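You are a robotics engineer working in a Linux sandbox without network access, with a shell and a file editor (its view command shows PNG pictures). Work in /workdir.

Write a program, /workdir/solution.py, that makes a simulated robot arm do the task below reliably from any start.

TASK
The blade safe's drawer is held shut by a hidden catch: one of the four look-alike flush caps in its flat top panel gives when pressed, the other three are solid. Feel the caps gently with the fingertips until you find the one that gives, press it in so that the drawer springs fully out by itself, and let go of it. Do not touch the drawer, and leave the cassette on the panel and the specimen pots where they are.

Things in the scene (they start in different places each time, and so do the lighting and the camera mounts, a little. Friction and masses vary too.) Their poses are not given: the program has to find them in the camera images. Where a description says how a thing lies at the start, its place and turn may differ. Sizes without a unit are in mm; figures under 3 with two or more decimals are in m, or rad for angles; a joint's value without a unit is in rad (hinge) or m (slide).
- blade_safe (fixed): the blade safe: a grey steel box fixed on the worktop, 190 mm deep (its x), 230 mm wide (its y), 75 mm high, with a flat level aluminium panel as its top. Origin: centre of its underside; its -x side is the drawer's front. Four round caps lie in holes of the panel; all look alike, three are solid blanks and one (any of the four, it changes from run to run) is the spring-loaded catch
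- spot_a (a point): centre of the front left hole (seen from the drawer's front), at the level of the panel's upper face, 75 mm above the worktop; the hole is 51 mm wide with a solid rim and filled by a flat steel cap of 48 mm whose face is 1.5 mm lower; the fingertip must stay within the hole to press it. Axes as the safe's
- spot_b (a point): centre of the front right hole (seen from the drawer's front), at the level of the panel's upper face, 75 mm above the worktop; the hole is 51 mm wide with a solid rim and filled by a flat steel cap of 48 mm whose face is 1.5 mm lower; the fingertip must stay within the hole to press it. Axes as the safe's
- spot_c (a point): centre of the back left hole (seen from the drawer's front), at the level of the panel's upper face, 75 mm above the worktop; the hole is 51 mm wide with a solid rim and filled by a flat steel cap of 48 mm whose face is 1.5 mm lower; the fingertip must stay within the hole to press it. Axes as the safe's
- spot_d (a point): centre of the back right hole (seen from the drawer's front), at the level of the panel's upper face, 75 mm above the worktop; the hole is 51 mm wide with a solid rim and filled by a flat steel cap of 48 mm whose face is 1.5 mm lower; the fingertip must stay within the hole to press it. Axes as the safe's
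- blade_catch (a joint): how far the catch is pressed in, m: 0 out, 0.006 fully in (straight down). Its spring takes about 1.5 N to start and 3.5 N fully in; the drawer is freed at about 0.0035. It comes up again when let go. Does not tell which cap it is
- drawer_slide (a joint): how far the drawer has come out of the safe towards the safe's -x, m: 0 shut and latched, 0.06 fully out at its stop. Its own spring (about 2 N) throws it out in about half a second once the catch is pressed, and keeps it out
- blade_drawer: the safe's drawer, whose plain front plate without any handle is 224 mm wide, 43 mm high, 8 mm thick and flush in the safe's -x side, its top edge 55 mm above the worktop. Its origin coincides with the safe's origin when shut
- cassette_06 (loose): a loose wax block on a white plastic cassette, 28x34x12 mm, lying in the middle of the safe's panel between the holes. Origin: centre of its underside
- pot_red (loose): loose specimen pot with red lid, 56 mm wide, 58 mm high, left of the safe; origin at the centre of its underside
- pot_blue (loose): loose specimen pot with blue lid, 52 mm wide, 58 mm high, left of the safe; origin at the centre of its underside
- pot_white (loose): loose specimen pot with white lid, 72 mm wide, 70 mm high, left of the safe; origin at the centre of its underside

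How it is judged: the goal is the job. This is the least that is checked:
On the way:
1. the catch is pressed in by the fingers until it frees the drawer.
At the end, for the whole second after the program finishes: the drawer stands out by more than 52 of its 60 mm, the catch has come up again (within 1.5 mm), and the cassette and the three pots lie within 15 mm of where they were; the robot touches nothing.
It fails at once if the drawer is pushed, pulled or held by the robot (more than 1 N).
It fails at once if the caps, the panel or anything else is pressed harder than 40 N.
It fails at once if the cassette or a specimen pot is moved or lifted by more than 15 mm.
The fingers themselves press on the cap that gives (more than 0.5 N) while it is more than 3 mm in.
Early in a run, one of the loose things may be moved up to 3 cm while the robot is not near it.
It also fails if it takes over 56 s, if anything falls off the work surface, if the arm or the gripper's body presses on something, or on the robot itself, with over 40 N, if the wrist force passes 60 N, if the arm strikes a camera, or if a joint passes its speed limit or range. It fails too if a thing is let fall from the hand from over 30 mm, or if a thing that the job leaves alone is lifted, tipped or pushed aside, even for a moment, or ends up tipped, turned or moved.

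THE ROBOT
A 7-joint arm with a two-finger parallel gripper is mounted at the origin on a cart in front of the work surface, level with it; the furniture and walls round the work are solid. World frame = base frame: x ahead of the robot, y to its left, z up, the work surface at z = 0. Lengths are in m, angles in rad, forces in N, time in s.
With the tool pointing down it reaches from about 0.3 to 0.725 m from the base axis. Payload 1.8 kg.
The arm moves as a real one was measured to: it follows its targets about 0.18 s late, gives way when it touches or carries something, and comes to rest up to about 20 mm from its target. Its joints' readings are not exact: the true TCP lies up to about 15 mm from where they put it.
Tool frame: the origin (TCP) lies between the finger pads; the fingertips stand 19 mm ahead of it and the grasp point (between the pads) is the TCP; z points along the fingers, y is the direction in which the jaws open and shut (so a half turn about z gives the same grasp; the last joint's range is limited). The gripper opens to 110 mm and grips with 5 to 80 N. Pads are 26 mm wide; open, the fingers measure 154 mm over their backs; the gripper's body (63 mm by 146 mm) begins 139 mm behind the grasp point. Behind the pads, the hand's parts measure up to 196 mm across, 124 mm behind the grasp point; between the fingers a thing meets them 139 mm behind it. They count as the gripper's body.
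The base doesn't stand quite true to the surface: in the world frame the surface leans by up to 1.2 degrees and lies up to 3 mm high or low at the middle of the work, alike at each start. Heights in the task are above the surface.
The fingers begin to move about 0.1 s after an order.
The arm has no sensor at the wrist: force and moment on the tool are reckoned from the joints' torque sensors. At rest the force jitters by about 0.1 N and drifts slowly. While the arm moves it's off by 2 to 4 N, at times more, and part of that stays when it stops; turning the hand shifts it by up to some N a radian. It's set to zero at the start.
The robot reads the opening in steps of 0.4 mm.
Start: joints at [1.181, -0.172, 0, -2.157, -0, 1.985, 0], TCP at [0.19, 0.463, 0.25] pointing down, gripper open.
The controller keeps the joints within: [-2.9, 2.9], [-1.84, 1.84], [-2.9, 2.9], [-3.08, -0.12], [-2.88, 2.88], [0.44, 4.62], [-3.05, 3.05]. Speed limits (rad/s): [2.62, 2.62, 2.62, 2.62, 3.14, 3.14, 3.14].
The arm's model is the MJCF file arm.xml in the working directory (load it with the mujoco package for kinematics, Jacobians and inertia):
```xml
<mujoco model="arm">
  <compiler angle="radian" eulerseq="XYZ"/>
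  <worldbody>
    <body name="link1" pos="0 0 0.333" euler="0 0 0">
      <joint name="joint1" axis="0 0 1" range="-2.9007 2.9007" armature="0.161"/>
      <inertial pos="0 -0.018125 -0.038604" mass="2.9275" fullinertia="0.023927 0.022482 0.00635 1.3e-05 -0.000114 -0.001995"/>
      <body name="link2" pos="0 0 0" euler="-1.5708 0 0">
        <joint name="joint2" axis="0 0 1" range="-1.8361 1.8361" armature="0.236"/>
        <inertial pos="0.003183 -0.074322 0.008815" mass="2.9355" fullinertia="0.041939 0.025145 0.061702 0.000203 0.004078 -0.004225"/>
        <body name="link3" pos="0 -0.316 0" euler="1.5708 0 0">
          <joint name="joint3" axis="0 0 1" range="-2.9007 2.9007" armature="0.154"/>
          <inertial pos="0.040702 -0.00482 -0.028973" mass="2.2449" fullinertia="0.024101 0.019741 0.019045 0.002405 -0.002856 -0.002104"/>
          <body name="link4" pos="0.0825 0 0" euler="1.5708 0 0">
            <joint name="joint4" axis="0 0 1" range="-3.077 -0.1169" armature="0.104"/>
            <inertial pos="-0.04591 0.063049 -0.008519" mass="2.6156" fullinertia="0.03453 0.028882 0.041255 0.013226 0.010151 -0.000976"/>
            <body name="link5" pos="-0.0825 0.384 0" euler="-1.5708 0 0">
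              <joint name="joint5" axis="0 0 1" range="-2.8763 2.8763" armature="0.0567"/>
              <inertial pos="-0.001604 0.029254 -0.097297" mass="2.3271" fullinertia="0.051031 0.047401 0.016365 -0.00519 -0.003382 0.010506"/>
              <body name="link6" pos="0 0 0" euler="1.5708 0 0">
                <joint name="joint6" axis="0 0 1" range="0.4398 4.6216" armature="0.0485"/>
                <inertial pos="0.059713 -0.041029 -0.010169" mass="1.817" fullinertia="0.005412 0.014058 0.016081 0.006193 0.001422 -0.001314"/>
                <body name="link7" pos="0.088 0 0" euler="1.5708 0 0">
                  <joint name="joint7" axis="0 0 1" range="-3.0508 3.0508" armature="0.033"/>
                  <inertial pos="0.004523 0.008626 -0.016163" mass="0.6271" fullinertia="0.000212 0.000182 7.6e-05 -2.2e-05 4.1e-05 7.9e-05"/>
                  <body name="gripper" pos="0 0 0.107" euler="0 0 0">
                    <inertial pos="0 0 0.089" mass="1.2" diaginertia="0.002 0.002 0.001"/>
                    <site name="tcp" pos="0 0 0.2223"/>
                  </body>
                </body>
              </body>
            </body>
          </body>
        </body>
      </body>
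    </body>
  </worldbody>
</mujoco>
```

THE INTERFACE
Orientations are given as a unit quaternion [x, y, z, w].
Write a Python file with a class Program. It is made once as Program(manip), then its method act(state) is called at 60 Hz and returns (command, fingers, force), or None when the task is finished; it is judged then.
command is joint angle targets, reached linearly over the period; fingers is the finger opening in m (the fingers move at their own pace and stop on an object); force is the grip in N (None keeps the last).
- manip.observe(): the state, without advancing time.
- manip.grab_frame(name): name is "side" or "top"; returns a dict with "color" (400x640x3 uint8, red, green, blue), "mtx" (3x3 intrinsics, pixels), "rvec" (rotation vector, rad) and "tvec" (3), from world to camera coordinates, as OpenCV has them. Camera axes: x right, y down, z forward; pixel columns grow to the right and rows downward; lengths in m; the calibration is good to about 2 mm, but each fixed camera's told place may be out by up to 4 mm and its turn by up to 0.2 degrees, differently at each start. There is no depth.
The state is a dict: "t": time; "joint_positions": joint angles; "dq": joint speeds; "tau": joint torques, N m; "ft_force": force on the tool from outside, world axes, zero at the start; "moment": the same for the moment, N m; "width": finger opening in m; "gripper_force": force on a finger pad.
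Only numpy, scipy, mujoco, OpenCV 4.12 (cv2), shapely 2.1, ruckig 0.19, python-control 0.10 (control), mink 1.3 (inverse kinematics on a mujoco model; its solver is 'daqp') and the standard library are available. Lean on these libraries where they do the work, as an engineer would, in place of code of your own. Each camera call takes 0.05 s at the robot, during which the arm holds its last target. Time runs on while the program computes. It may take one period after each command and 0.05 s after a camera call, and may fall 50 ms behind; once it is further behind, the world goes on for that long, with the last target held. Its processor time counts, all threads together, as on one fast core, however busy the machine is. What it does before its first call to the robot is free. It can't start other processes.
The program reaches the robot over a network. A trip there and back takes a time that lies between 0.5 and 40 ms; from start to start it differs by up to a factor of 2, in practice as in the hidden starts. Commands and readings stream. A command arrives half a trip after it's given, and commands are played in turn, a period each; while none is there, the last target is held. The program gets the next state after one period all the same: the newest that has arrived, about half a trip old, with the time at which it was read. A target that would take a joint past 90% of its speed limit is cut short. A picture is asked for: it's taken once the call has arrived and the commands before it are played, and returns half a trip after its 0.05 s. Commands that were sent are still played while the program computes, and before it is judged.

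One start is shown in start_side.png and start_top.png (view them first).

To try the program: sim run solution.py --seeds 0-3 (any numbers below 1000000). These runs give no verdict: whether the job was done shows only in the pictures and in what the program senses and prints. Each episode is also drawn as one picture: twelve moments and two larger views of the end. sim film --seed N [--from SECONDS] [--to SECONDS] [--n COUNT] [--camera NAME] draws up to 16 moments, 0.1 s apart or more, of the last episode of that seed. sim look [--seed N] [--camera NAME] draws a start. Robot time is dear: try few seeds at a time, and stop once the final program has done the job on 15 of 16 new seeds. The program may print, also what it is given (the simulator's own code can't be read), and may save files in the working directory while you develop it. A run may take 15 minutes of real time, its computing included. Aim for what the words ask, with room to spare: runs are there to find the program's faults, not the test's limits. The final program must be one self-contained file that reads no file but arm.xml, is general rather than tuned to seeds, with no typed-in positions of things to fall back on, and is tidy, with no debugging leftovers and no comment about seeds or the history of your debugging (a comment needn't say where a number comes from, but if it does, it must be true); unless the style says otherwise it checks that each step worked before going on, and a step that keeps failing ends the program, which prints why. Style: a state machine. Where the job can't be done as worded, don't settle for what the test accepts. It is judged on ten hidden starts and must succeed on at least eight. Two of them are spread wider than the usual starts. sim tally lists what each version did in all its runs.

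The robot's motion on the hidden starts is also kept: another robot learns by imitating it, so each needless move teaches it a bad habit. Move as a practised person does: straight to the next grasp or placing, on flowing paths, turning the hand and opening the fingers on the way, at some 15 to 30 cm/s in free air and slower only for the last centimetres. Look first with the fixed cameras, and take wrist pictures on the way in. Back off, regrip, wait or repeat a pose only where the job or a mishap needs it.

View /workdir/start_side.png

View /workdir/start_top.png

```bash
cd /workdir; ls -la; sim --help; sim run --help; sim look --help; sim film --help; nproc; python -V
```

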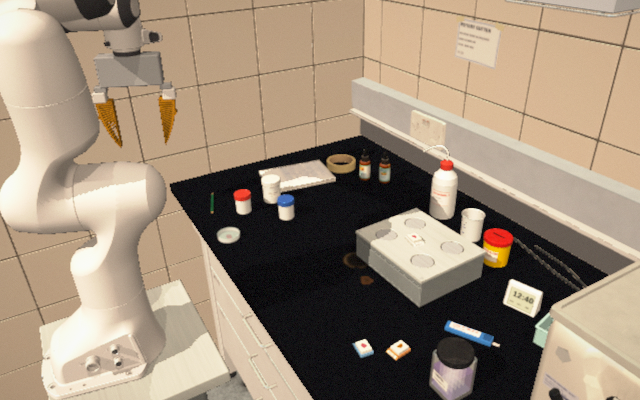

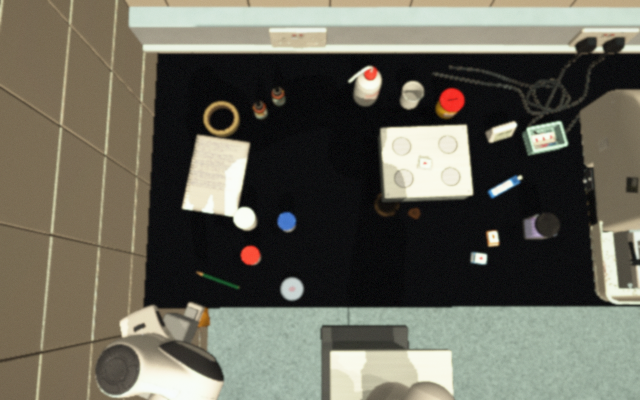

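```text
total 804
drwxr-xr-x  3 agent agent   4096 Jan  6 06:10 .
drwxr-xr-x 23 root  root    4096 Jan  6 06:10 ..
-rw-r--r--  1 agent agent   2518 Jan  1  1970 arm.xml
drwxr-xr-x  2 agent agent   4096 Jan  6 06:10 pics
-rw-r--r--  1 agent agent 424250 Jan  1  1970 start_side.png
-rw-r--r--  1 agent agent 379245 Jan  1  1970 start_top.png
usage: sim [-h] {run,look,film,tally} ...

positional arguments:
  {run,look,film,tally}

options:
  -h, --help            show this help message and exit
usage: sim run [-h] [--seeds SEEDS] [--film] program

positional arguments:
  program

options:
  -h, --help     show this help message and exit
  --seeds SEEDS
  --film
usage: sim look [-h] [--seed SEED] [--camera CAMERA]

options:
  -h, --help       show this help message and exit
  --seed SEED
  --camera CAMERA
usage: sim film [-h] [--seed SEED] [--from START] [--to STOP] [--n N]
                [--camera CAMERA]

options:
  -h, --help       show this help message and exit
  --seed SEED
  --from START
  --to STOP
  --n N
  --camera CAMERA
4
Python 3.13.15
```

```bash
cd /workdir; ls pics; for s in 1 2 3; do sim look --seed $s; done; ls -la pics; sim tally
```

```text
picture: /workdir/pics/look_1.png
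picture: /workdir/pics/look_2.png
picture: /workdir/pics/look_3.png
total 1252
drwxr-xr-x 2 agent agent   4096 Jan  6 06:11 .
drwxr-xr-x 3 agent agent   4096 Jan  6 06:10 ..
-rw-r--r-- 1 agent agent 422763 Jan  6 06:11 look_1.png
-rw-r--r-- 1 agent agent 422806 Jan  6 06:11 look_2.png
-rw-r--r-- 1 agent agent 419867 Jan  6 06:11 look_3.png
no runs yet
```

View /workdir/pics/look_1.png

View /workdir/pics/look_2.png

View /workdir/pics/look_3.png

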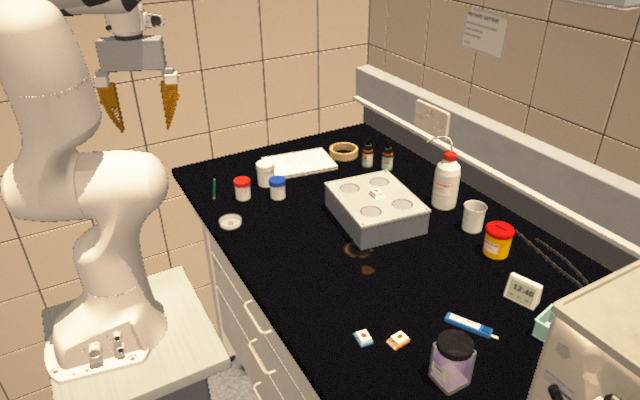

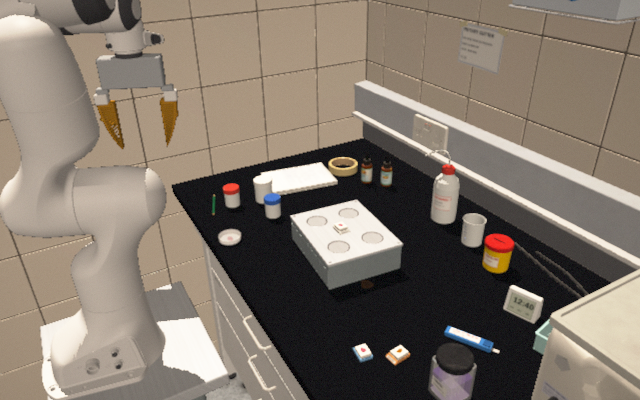

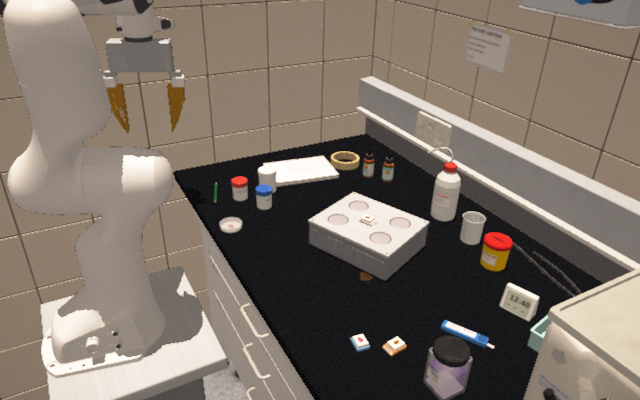

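```bash
cd /workdir; mkdir -p data; cat > grab.py <<'E'
import pickle, glob, numpy as np
class Program:
    def __init__(s, m): s.m=m
    def act(s, st):
        d={n:s.m.grab_frame(n) for n in ("top","side")}
        d['top2']=s.m.grab_frame('top')
        k=len(glob.glob('/workdir/data/g*.pkl'))
        import os
        pickle.dump(d,open('data/g%03d_%d.pkl'%(k,int(d['top']['color'].sum())%1000),'wb'))
        print(k,st,{n:(d[n]['mtx'],d[n]['rvec'],d[n]['tvec']) for n in ('top','side')} if k<1 else '')
        return None
E
time sim run grab.py --seeds 0-11; ls data pics
```

```text
seed 0: ran (1.47 s)
  peaks (forces smoothed over 0.04 s; joint_speed as a share of its limit): {'wrist_N': 0.04, 'joint_speed': 0.0}
  printed:
    3 {'t': 0.0, 'joint_positions': array([ 1.18099889e+00, -1.68379537e-01,  3.76372218e-06, -2.15663685e+00,
            5.75128063e-07,  1.98543041e+00,  3.72658616e-06]), 'dq': array([-3.61389424e-03, -1.21534178e-03, -2.82450735e-03,  5.82606827e-05,
            1.81126444e-03,  5.37151478e-03,  4.58964633e-04]), 'tau': array([ -0.26062955, -27.79861577,  -0.46685701,  25.31014014,
             0.74278144,   2.65926676,  -0.03054454]), 'ft_force': array([0., 0., 0.]), 'moment': array([-0.00348707, -0.00225557, -0.00524511]), 'gripper_force': 0.0, 'width': 0.11052000000000001} 
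seed 1: ran (1.46 s)
  peaks (forces smoothed over 0.04 s; joint_speed as a share of its limit): {'wrist_N': 0.04, 'joint_speed': 0.0}
  printed:
    0 {'t': 0.0, 'joint_positions': array([ 1.18100126e+00, -1.68377367e-01,  4.60751735e-07, -2.15663920e+00,
            1.24417727e-06,  1.98543668e+00, -9.54766546e-07]), 'dq': array([-0.00307226,  0.00016021,  0.00424213,  0.00326253,  0.0022762 ,
            0.00256002,  0.00152012]), 'tau': array([ -0.25931359, -27.78882378,  -0.46214964,  25.32179641,
             0.75150401,   2.66302757,  -0.03069786]), 'ft_force': array([0., 0., 0.]), 'moment': array([ 0.00517593, -0.01184228,  0.00350366]), 'gripper_force': 0.0, 'width': 0.11052000000000001} {'top': (array([[513.05927777,   0.        , 321.74596532],
           [  0.        , 513.05927777, 204.36542332],
           [  0.        ,   0.        ,   1.        ]]), array([ 2.12663044, -2.16844951,  0.14758424]), array([0.18613254, 0.5162527 , 1.30627272])), 'side': (array([[506.18083737,   0.        , 320.0860873 ],
           [  0.        , 506.18083737, 198.86212331],
           [  0.        ,   0.        ,   1.        ]]), array([ 2.05174273, -0.55271248,  0.28722213]), array([-0.38030153,  0.26249614,  1.00363139]))}
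seed 2: ran (1.47 s)
  peaks (forces smoothed over 0.04 s; joint_speed as a share of its limit): {'wrist_N': 0.04, 'joint_speed': 0.0}
  printed:
    2 {'t': 0.0, 'joint_positions': array([ 1.18100444e+00, -1.68377286e-01,  1.98402287e-06, -2.15663707e+00,
           -1.33260555e-06,  1.98543858e+00,  6.23642846e-07]), 'dq': array([ 0.00239896,  0.00163803,  0.00246272, -0.00264202,  0.00181897,
            0.00067011,  0.00037518]), 'tau': array([ -0.2608062 , -27.79781171,  -0.47678454,  25.31003334,
             0.74546405,   2.65993133,  -0.04113613]), 'ft_force': array([0., 0., 0.]), 'moment': array([ 0.00130354,  0.00680065, -0.00370389]), 'gripper_force': 0.0, 'width': 0.11052000000000001} 
seed 3: ran (1.46 s)
  peaks (forces smoothed over 0.04 s; joint_speed as a share of its limit): {'wrist_N': 0.04, 'joint_speed': 0.0}
  printed:
    1 {'t': 0.0, 'joint_positions': array([ 1.18100215e+00, -1.68377712e-01, -3.81539715e-07, -2.15663734e+00,
            4.43181767e-06,  1.98543543e+00,  1.37047268e-06]), 'dq': array([ 4.65557901e-04,  2.36904528e-03, -4.87925030e-04, -1.77962821e-03,
            2.44867048e-05, -2.50513661e-03, -1.07843717e-04]), 'tau': array([ -0.25086478, -27.7936302 ,  -0.47167225,  25.30109078,
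             0.74520948,   2.66561484,  -0.02865423]), 'ft_force': array([0., 0., 0.]), 'moment': array([-0.0034448 , -0.0047889 , -0.00732306]), 'gripper_force': 0.0, 'width': 0.11052000000000001} 
seed 4: ran (1.46 s)
  peaks (forces smoothed over 0.04 s; joint_speed as a share of its limit): {'wrist_N': 0.04, 'joint_speed': 0.0}
  printed:
    4 {'t': 0.0, 'joint_positions': array([ 1.18100181e+00, -1.68377267e-01,  1.31522180e-06, -2.15663544e+00,
            1.73822838e-06,  1.98543527e+00, -3.76913004e-06]), 'dq': array([-0.00098087, -0.00132616, -0.00145742,  0.00093181,  0.00144506,
           -0.00099343, -0.00011745]), 'tau': array([ -0.25729217, -27.80573642,  -0.47525056,  25.31182907,
             0.74075498,   2.67282228,  -0.04350823]), 'ft_force': array([0., 0., 0.]), 'moment': array([ 0.01360198, -0.00976951,  0.01460697]), 'gripper_force': 0.0, 'width': 0.11052000000000001} 
seed 5: ran (1.46 s)
  peaks (forces smoothed over 0.04 s; joint_speed as a share of its limit): {'wrist_N': 0.04, 'joint_speed': 0.0}
  printed:
    5 {'t': 0.0, 'joint_positions': array([ 1.18100232e+00, -1.68379778e-01,  6.99381748e-07, -2.15664095e+00,
            2.18814723e-06,  1.98543229e+00, -4.48647127e-06]), 'dq': array([-1.72668995e-03, -2.96463028e-03,  1.36935597e-03,  5.20836081e-07,
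            1.65713126e-03, -4.92298073e-03, -2.26493601e-03]), 'tau': array([-2.53207961e-01, -2.78081147e+01, -4.66276050e-01,  2.52965836e+01,
            7.38987997e-01,  2.65749950e+00, -2.65485823e-02]), 'ft_force': array([0., 0., 0.]), 'moment': array([-0.00114952,  0.00307691,  0.00493232]), 'gripper_force': 0.0, 'width': 0.11052000000000001} 
seed 6: ran (1.46 s)
  peaks (forces smoothed over 0.04 s; joint_speed as a share of its limit): {'wrist_N': 0.04, 'joint_speed': 0.0}
  printed:
    7 {'t': 0.0, 'joint_positions': array([ 1.18099867e+00, -1.68380167e-01,  6.13835848e-07, -2.15663835e+00,
           -2.11970417e-06,  1.98543817e+00, -3.88617793e-07]), 'dq': array([ 0.00033421, -0.00161612, -0.00093895,  0.00120578,  0.00077836,
           -0.00121972,  0.00023332]), 'tau': array([ -0.24898809, -27.7893312 ,  -0.46643912,  25.31189673,
             0.73466117,   2.66495057,  -0.03753443]), 'ft_force': array([0., 0., 0.]), 'moment': array([0.00598411, 0.00217768, 0.00277547]), 'gripper_force': 0.0, 'width': 0.11052000000000001} 
seed 7: ran (1.46 s)
  peaks (forces smoothed over 0.04 s; joint_speed as a share of its limit): {'wrist_N': 0.04, 'joint_speed': 0.0}
  printed:
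    6 {'t': 0.0, 'joint_positions': array([ 1.18099954e+00, -1.68377186e-01,  1.09197604e-07, -2.15664186e+00,
            1.75732099e-06,  1.98543306e+00, -5.13111061e-07]), 'dq': array([ 0.0002577 ,  0.00064377,  0.0032826 , -0.00206449,  0.00138938,
            0.00119758, -0.00150448]), 'tau': array([ -0.24053736, -27.80460154,  -0.4827247 ,  25.32095819,
             0.74003502,   2.64873937,  -0.02982485]), 'ft_force': array([0., 0., 0.]), 'moment': array([-0.00730464,  0.00489181,  0.01325222]), 'gripper_force': 0.0, 'width': 0.11052000000000001} 
seed 8: ran (1.47 s)
  peaks (forces smoothed over 0.04 s; joint_speed as a share of its limit): {'wrist_N': 0.04, 'joint_speed': 0.0}
  printed:
    8 {'t': 0.0, 'joint_positions': array([ 1.18100140e+00, -1.68378815e-01, -3.60769289e-06, -2.15663573e+00,
            3.38028783e-06,  1.98543891e+00,  1.77169868e-06]), 'dq': array([ 0.00023794,  0.00036299,  0.00031134,  0.00095416,  0.00106713,
           -0.00294393, -0.00328879]), 'tau': array([ -0.24080652, -27.80683391,  -0.47351614,  25.29999484,
             0.74735896,   2.66083163,  -0.0390346 ]), 'ft_force': array([0., 0., 0.]), 'moment': array([-0.00149625,  0.00804771, -0.00855894]), 'gripper_force': 0.0, 'width': 0.11052000000000001} 
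seed 9: ran (1.46 s)
  peaks (forces smoothed over 0.04 s; joint_speed as a share of its limit): {'wrist_N': 0.04, 'joint_speed': 0.0}
  printed:
    10 {'t': 0.0, 'joint_positions': array([ 1.18100426e+00, -1.68380707e-01,  4.38275793e-06, -2.15663284e+00,
           -2.00146378e-06,  1.98543700e+00,  5.01036559e-07]), 'dq': array([-1.01800409e-03,  8.22529255e-05,  8.65335738e-04, -1.69727221e-03,
            3.21907872e-05,  1.77654464e-04,  4.55002635e-04]), 'tau': array([ -0.26524839, -27.80651854,  -0.45878345,  25.3124206 ,
             0.73830596,   2.65348163,  -0.04455941]), 'ft_force': array([0., 0., 0.]), 'moment': array([ 0.00284499,  0.00841024, -0.0004894 ]), 'gripper_force': 0.0, 'width': 0.11052000000000001} 
seed 10: ran (1.46 s)
  peaks (forces smoothed over 0.04 s; joint_speed as a share of its limit): {'wrist_N': 0.04, 'joint_speed': 0.0}
  printed:
    9 {'t': 0.0, 'joint_positions': array([ 1.18100122e+00, -1.68374902e-01,  6.67490176e-07, -2.15663562e+00,
            2.41640513e-06,  1.98543347e+00, -2.01942660e-06]), 'dq': array([ 2.34293219e-03, -9.24435418e-04,  1.15474818e-03,  2.34922401e-04,
            9.53386864e-05, -1.87518977e-03, -1.71550799e-03]), 'tau': array([ -0.24935442, -27.78642361,  -0.47004387,  25.30061746,
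             0.74995786,   2.66393224,  -0.04456938]), 'ft_force': array([0., 0., 0.]), 'moment': array([ 0.00833042, -0.00847618,  0.00679065]), 'gripper_force': 0.0, 'width': 0.11052000000000001} 
seed 11: ran (1.46 s)
  peaks (forces smoothed over 0.04 s; joint_speed as a share of its limit): {'wrist_N': 0.04, 'joint_speed': 0.0}
  printed:
    11 {'t': 0.0, 'joint_positions': array([ 1.18100412e+00, -1.68378170e-01, -2.66650305e-06, -2.15664333e+00,
            2.47503354e-06,  1.98543866e+00, -3.22572100e-07]), 'dq': array([-0.00321513, -0.00278616, -0.00030804, -0.0007741 , -0.00010783,
           -0.0019873 , -0.00301664]), 'tau': array([ -0.24171469, -27.79427931,  -0.48913732,  25.31648887,
             0.73217831,   2.64829987,  -0.0348663 ]), 'ft_force': array([0., 0., 0.]), 'moment': array([ 0.00165167, -0.01239662, -0.00845865]), 'gripper_force': 0.0, 'width': 0.11052000000000001} 
12 run
data:
g000_302.pkl
g001_613.pkl
g002_573.pkl
g003_433.pkl
g004_282.pkl
g005_698.pkl
g006_754.pkl
g007_152.pkl
g008_622.pkl
g009_217.pkl
g010_619.pkl
g011_476.pkl

pics:
look_1.png
look_2.png
look_3.png

real	0m53.854s
user	0m0.055s
sys	0m0.033s
```

```bash
cd /workdir; cat > mont.py <<'E'
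import pickle,glob,cv2,numpy as np
fs=sorted(glob.glob('data/g*.pkl'))
T=[];S=[]
for f in fs:
    d=pickle.load(open(f,'rb'))
    for n in('top','side'):
        R=cv2.Rodrigues(d[n]['rvec'])[0]; print(n,(-R.T@d[n]['tvec']).round(3),R[2].round(3),d[n]['mtx'][0,0].round(1),end=' ')
    print()
    T.append(cv2.resize(d['top']['color'][60:260,260:520,::-1],None,fx=1.7,fy=1.7,interpolation=cv2.INTER_CUBIC))
    S.append(cv2.resize(d['side']['color'][130:330,260:520,::-1],None,fx=1.7,fy=1.7,interpolation=cv2.INTER_CUBIC))
for n,L in(('t',T),('s',S)):
    cv2.imwrite('pics/m%s.png'%n,np.vstack([np.hstack(L[i:i+4]) for i in range(0,12,4)]))
E
python mont.py
```

View /workdir/pics/mt.png

View /workdir/pics/ms.png

```text
top [0.333 0.174 1.366] [ 0.139  0.001 -0.99 ] 513.1 side [-0.015 -0.825  0.735] [ 0.414  0.751 -0.515] 506.2 
top [0.333 0.167 1.388] [ 0.147  0.013 -0.989] 513.1 side [-0.033 -0.835  0.726] [ 0.425  0.758 -0.494] 506.2 
top [0.317 0.167 1.393] [ 0.159  0.012 -0.987] 513.1 side [-0.01  -0.832  0.729] [ 0.418  0.77  -0.482] 506.2 
top [0.33  0.186 1.369] [ 0.164  0.008 -0.986] 513.1 side [-0.032 -0.83   0.712] [ 0.429  0.762 -0.486] 506.2 
top [0.334 0.173 1.364] [ 0.166  0.    -0.986] 513.1 side [-0.026 -0.823  0.735] [ 0.434  0.752 -0.495] 506.2 
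top [0.308 0.173 1.393] [ 0.171  0.005 -0.985] 513.1 side [-0.003 -0.835  0.719] [ 0.399  0.777 -0.488] 506.2 
top [0.334 0.184 1.363] [ 0.145 -0.018 -0.989] 513.1 side [-0.03  -0.85   0.704] [ 0.422  0.773 -0.473] 506.2 
top [0.317 0.154 1.392] [ 0.155  0.015 -0.988] 513.1 side [-0.028 -0.837  0.734] [ 0.417  0.764 -0.493] 506.2 
top [0.307 0.181 1.383] [ 0.174 -0.005 -0.985] 513.1 side [-0.003 -0.821  0.727] [ 0.422  0.752 -0.506] 506.2 
top [0.321 0.171 1.396] [ 0.157 -0.006 -0.988] 513.1 side [-0.018 -0.812  0.71 ] [ 0.417  0.769 -0.485] 506.2 
top [0.305 0.167 1.389] [ 0.174  0.023 -0.985] 513.1 side [-0.013 -0.851  0.719] [ 0.414  0.772 -0.483] 506.2 
top [0.31  0.172 1.363] [ 0.181  0.01  -0.983] 513.1 side [-0.028 -0.833  0.714] [ 0.421  0.775 -0.471] 506.2
```

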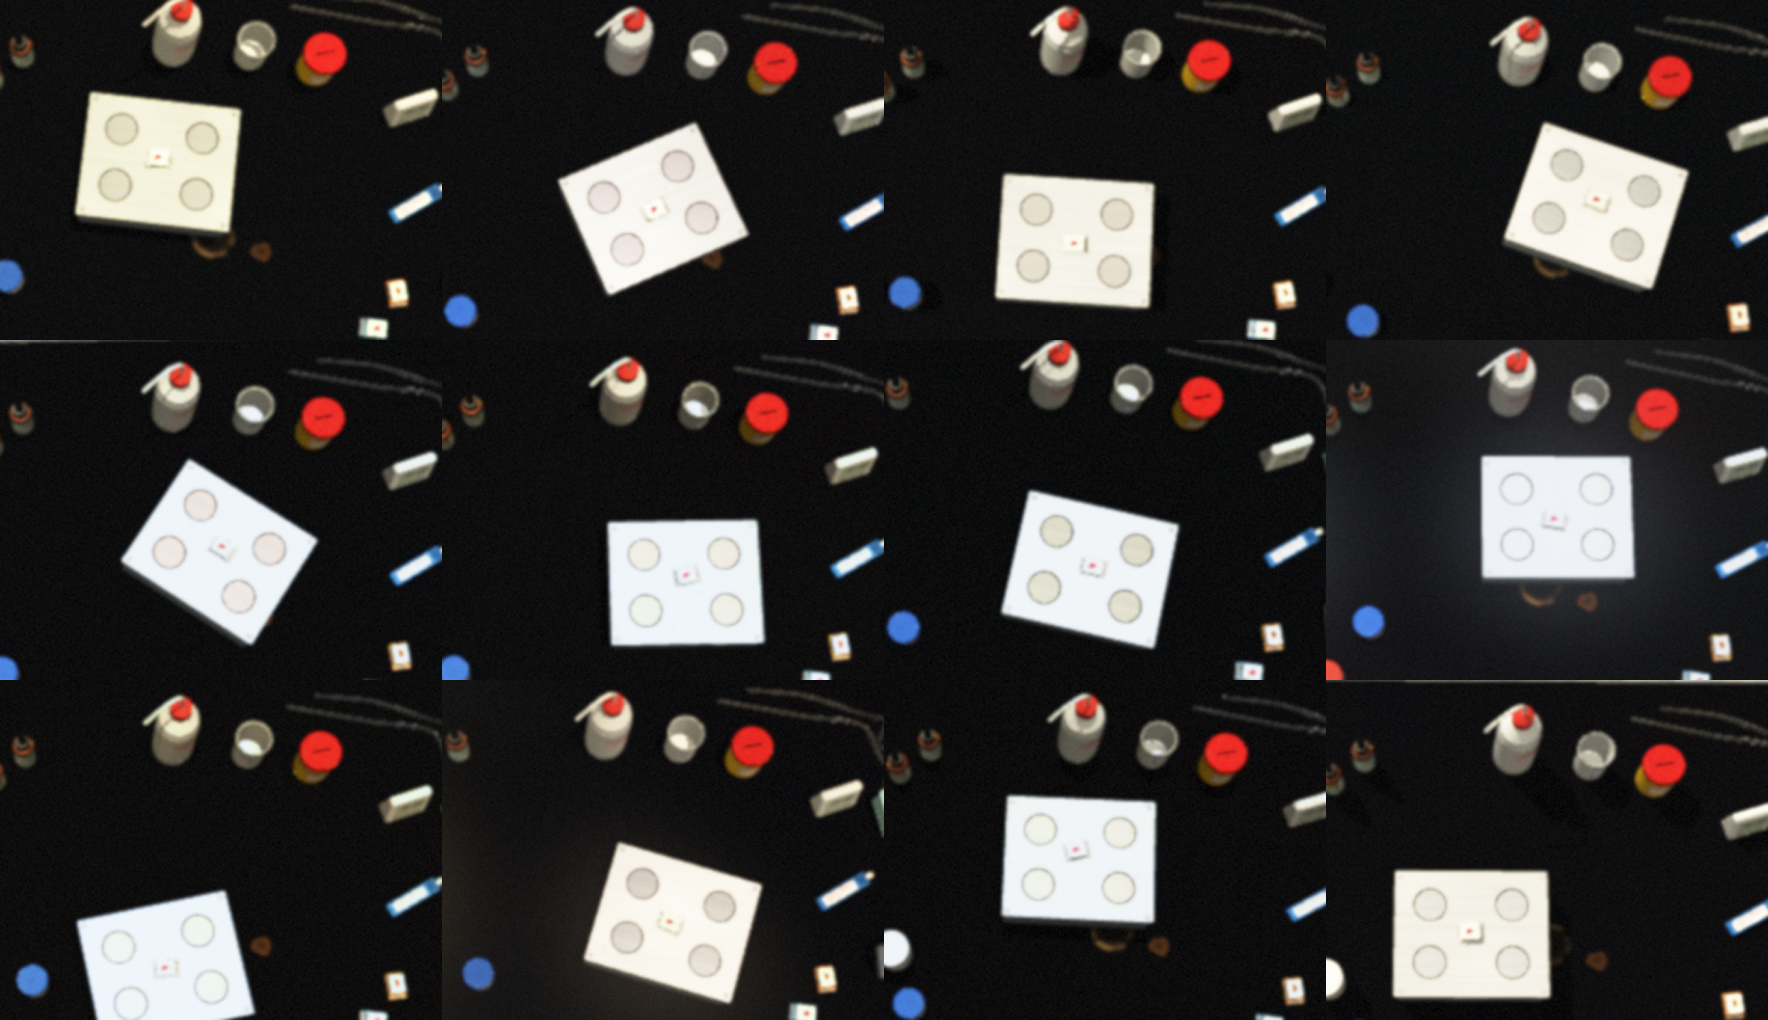

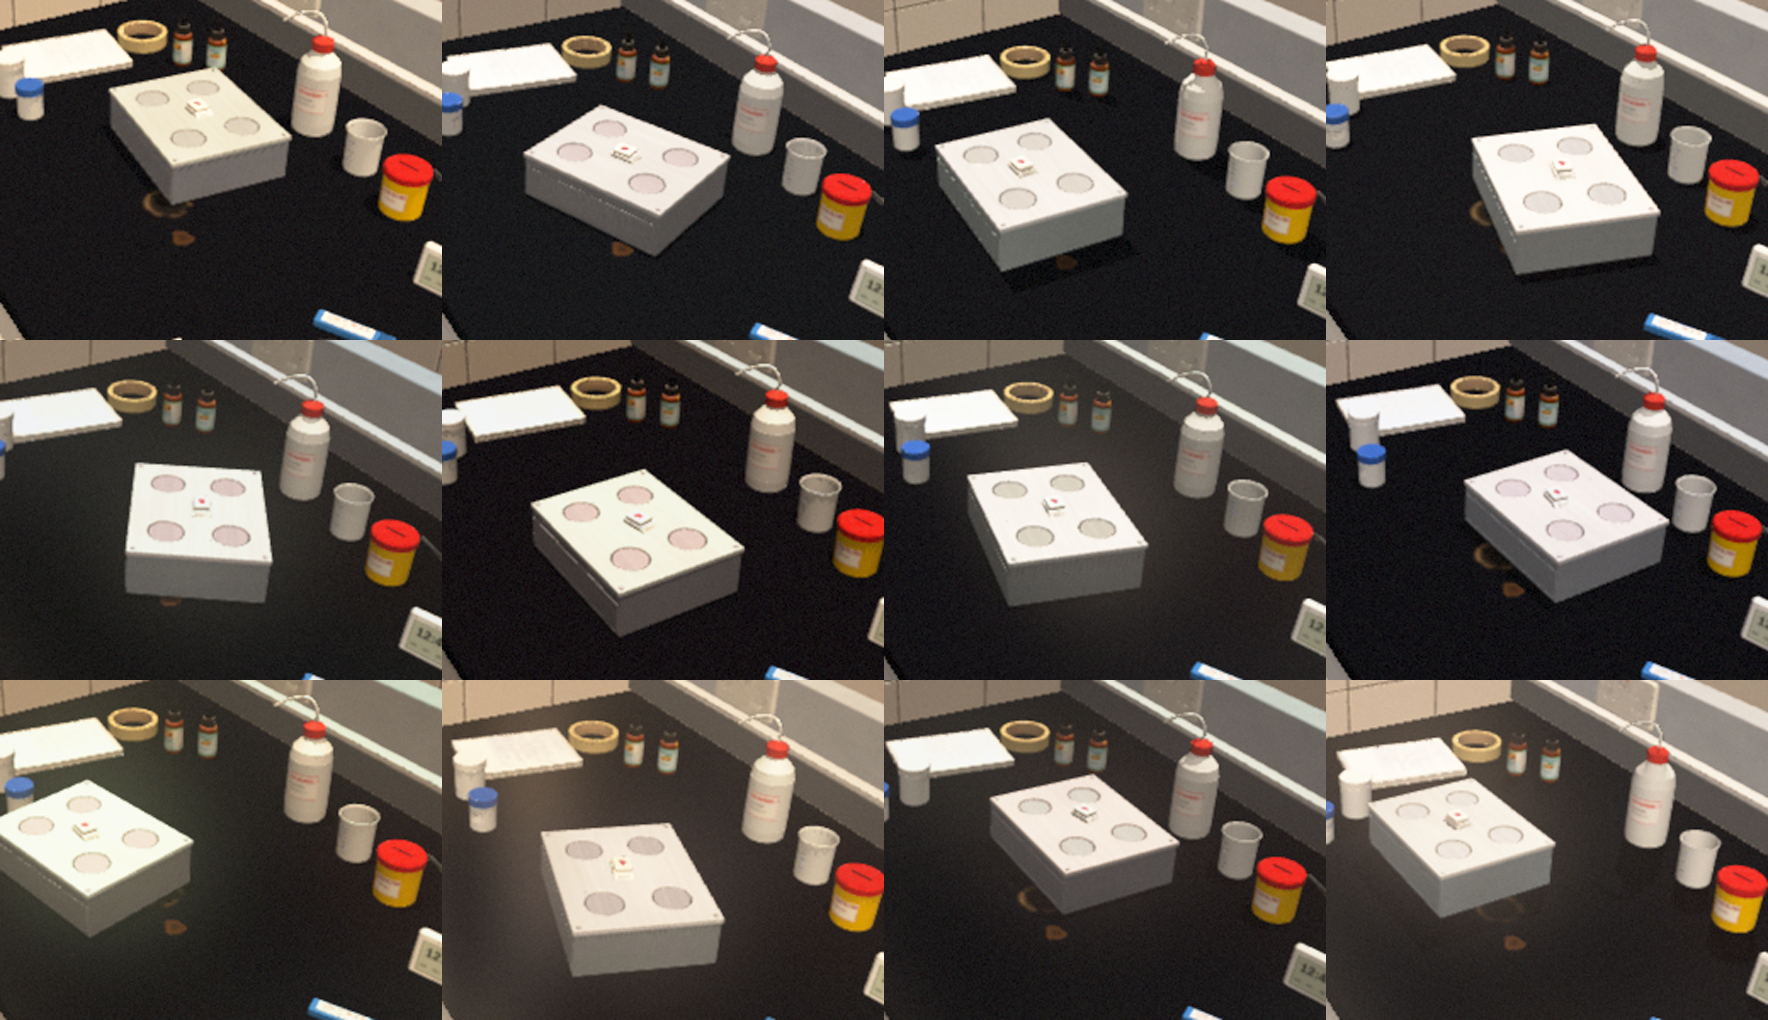

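```bash
cd /workdir; cat > v1.py <<'E'
import pickle,glob,cv2,numpy as np
def proj(f,P):
    R=cv2.Rodrigues(np.asarray(f['rvec'],float))[0]
    c=(P@R.T+f['tvec'])@f['mtx'].T
    return c[...,:2]/c[...,2:]
def rect(f,x0,y0,nx,ny,res,z):
    X,Y=np.meshgrid(x0+res*np.arange(nx),y0+res*np.arange(ny),indexing='ij')
    uv=proj(f,np.stack([X,Y,np.full_like(X,z)],-1)).astype('f4')
    return cv2.remap(f['color'],uv[...,0],uv[...,1],cv2.INTER_CUBIC)
out=[]
for fn in sorted(glob.glob('data/g*.pkl')):
    d=pickle.load(open(fn,'rb'))
    im=rect(d['top'],.25,-.45,300,450,.002,.075); g=im.mean(2).astype('u1')
    m=cv2.morphologyEx((g>140).astype('u1'),cv2.MORPH_OPEN,np.ones((7,7)))
    cs,_=cv2.findContours(m,cv2.RETR_EXTERNAL,cv2.CHAIN_APPROX_SIMPLE)
    c=min(cs,key=lambda c:abs(cv2.contourArea(c)-95*115))
    (u,v),(w,h),a=cv2.minAreaRect(c)
    if w<h: a-=90; w,h=h,w
    cx,cy,yaw=.25+v*.002,-.45+u*.002,-np.radians(a)
    Rz=np.array([[np.cos(yaw),-np.sin(yaw)],[np.sin(yaw),np.cos(yaw)]])
    print(round(cx,3),round(cy,3),round(np.degrees(yaw)),round(w*2),round(h*2))
    row=[]
    for n in('top','side'):
        L=np.stack(np.meshgrid(np.arange(-130,131),np.arange(-150,151),indexing='ij'),-1)*.001
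        W=np.concatenate([L@Rz.T+[cx,cy],np.full(L.shape[:2]+(1,),.075)],-1)
        uv=proj(d[n],W).astype('f4'); r=cv2.remap(d[n]['color'],uv[...,0],uv[...,1],cv2.INTER_CUBIC)
        g=r.mean(2).astype('f4')
        k=np.hypot(*np.mgrid[-35:36,-35:36]); K=np.exp(-((k-24.7)/2)**2/2); K2=np.exp(-((k-24.7)/4)**2/2); K=(K2/K2.sum()-K/K.sum()).astype('f4')
        s=cv2.filter2D(g,-1,K); pts=[]
        for sx in(-1,1):
            for sy in(-1,1):
                i,j=130+sx*43,150+sy*60; sub=s[i-15:i+16,j-15:j+16]; a,b=np.unravel_index(sub.argmax(),sub.shape)
                pts.append((int(i-15+a-130),int(j-15+b-150),round(float(sub.max()),1)))
        print('  ',n,pts); row.append(r[::-1,::-1,::-1])
    out.append(np.vstack(row))
cv2.imwrite('pics/r.png',np.vstack([np.hstack(out[:6]),np.hstack(out[6:])]))
E
python v1.py
```

View /workdir/pics/r.png

```text
0.642 0.093 -8 232 192
   top [(-44, -62, 8.9), (-44, 62, 9.0), (43, -62, 9.1), (44, 62, 8.0)]
   side [(-40, -75, 6.8), (-40, 48, 5.7), (47, -75, 5.1), (47, 47, 5.2)]
0.585 0.023 22 233 194
   top [(-44, -62, 8.9), (-44, 62, 7.7), (44, -62, 8.5), (44, 62, 8.4)]
   side [(-50, -66, 9.3), (-48, 58, 8.4), (37, -66, 8.7), (38, 57, 7.6)]
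0.534 0.052 -6 233 193
   top [(-44, -61, 8.3), (-44, 62, 9.2), (44, -61, 8.1), (44, 62, 8.6)]
   side [(-47, -61, 9.4), (-46, 66, 8.4), (41, -61, 8.6), (42, 66, 8.1)]
0.61 -0.054 -19 233 193
   top [(-44, -61, 6.5), (-44, 62, 6.7), (44, -61, 6.5), (44, 62, 6.8)]
   side [(-50, -73, 6.8), (-50, 51, 5.3), (36, -74, 6.7), (36, 49, 5.9)]
0.6 -0.0 -35 232 192
   top [(-44, -61, 7.4), (-44, 62, 7.9), (43, -61, 7.4), (43, 62, 7.2)]
   side [(-38, -70, 8.6), (-39, 55, 7.5), (49, -71, 9.2), (48, 53, 7.1)]
0.539 -0.031 0 230 190
   top [(-44, -61, 7.9), (-43, 62, 7.8), (43, -61, 7.8), (44, 62, 7.2)]
   side [(-45, -65, 11.8), (-44, 61, 10.1), (42, -66, 10.3), (44, 60, 8.8)]
0.548 0.009 -14 232 193
   top [(-44, -62, 9.1), (-44, 62, 9.4), (44, -61, 8.4), (44, 62, 8.8)]
   side [(-49, -67, 9.2), (-49, 57, 8.3), (38, -68, 9.0), (38, 56, 7.6)]
0.637 -0.017 1 233 193
   top [(-44, -62, 7.4), (-44, 62, 7.0), (44, -61, 6.8), (44, 62, 6.9)]
   side [(-44, -63, 9.1), (-44, 61, 7.6), (43, -64, 8.3), (44, 61, 7.7)]
0.474 0.086 10 233 193
   top [(-44, -62, 6.9), (-44, 62, 6.9), (44, -61, 6.9), (44, 62, 6.5)]
   side [(-46, -71, 7.4), (-45, 53, 6.4), (41, -72, 6.8), (42, 52, 5.4)]
0.532 -0.031 -18 232 192
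   top [(-44, -62, 7.5), (-44, 62, 7.8), (43, -61, 6.9), (44, 62, 7.2)]
   side [(-46, -65, 6.5), (-46, 60, 5.6), (41, -66, 6.7), (42, 60, 5.2)]
0.644 0.06 -2 232 193
   top [(-44, -62, 8.5), (-44, 62, 8.2), (43, -61, 7.8), (44, 62, 7.7)]
   side [(-57, -68, 8.9), (-56, 58, 7.9), (30, -68, 8.4), (30, 57, 8.0)]
0.537 0.126 0 232 190
   top [(-43, -62, 8.6), (-44, 62, 8.8), (44, -61, 8.5), (43, 62, 8.7)]
   side [(-36, -59, 7.4), (-36, 68, 6.0), (51, -59, 7.6), (52, 68, 5.8)]
```

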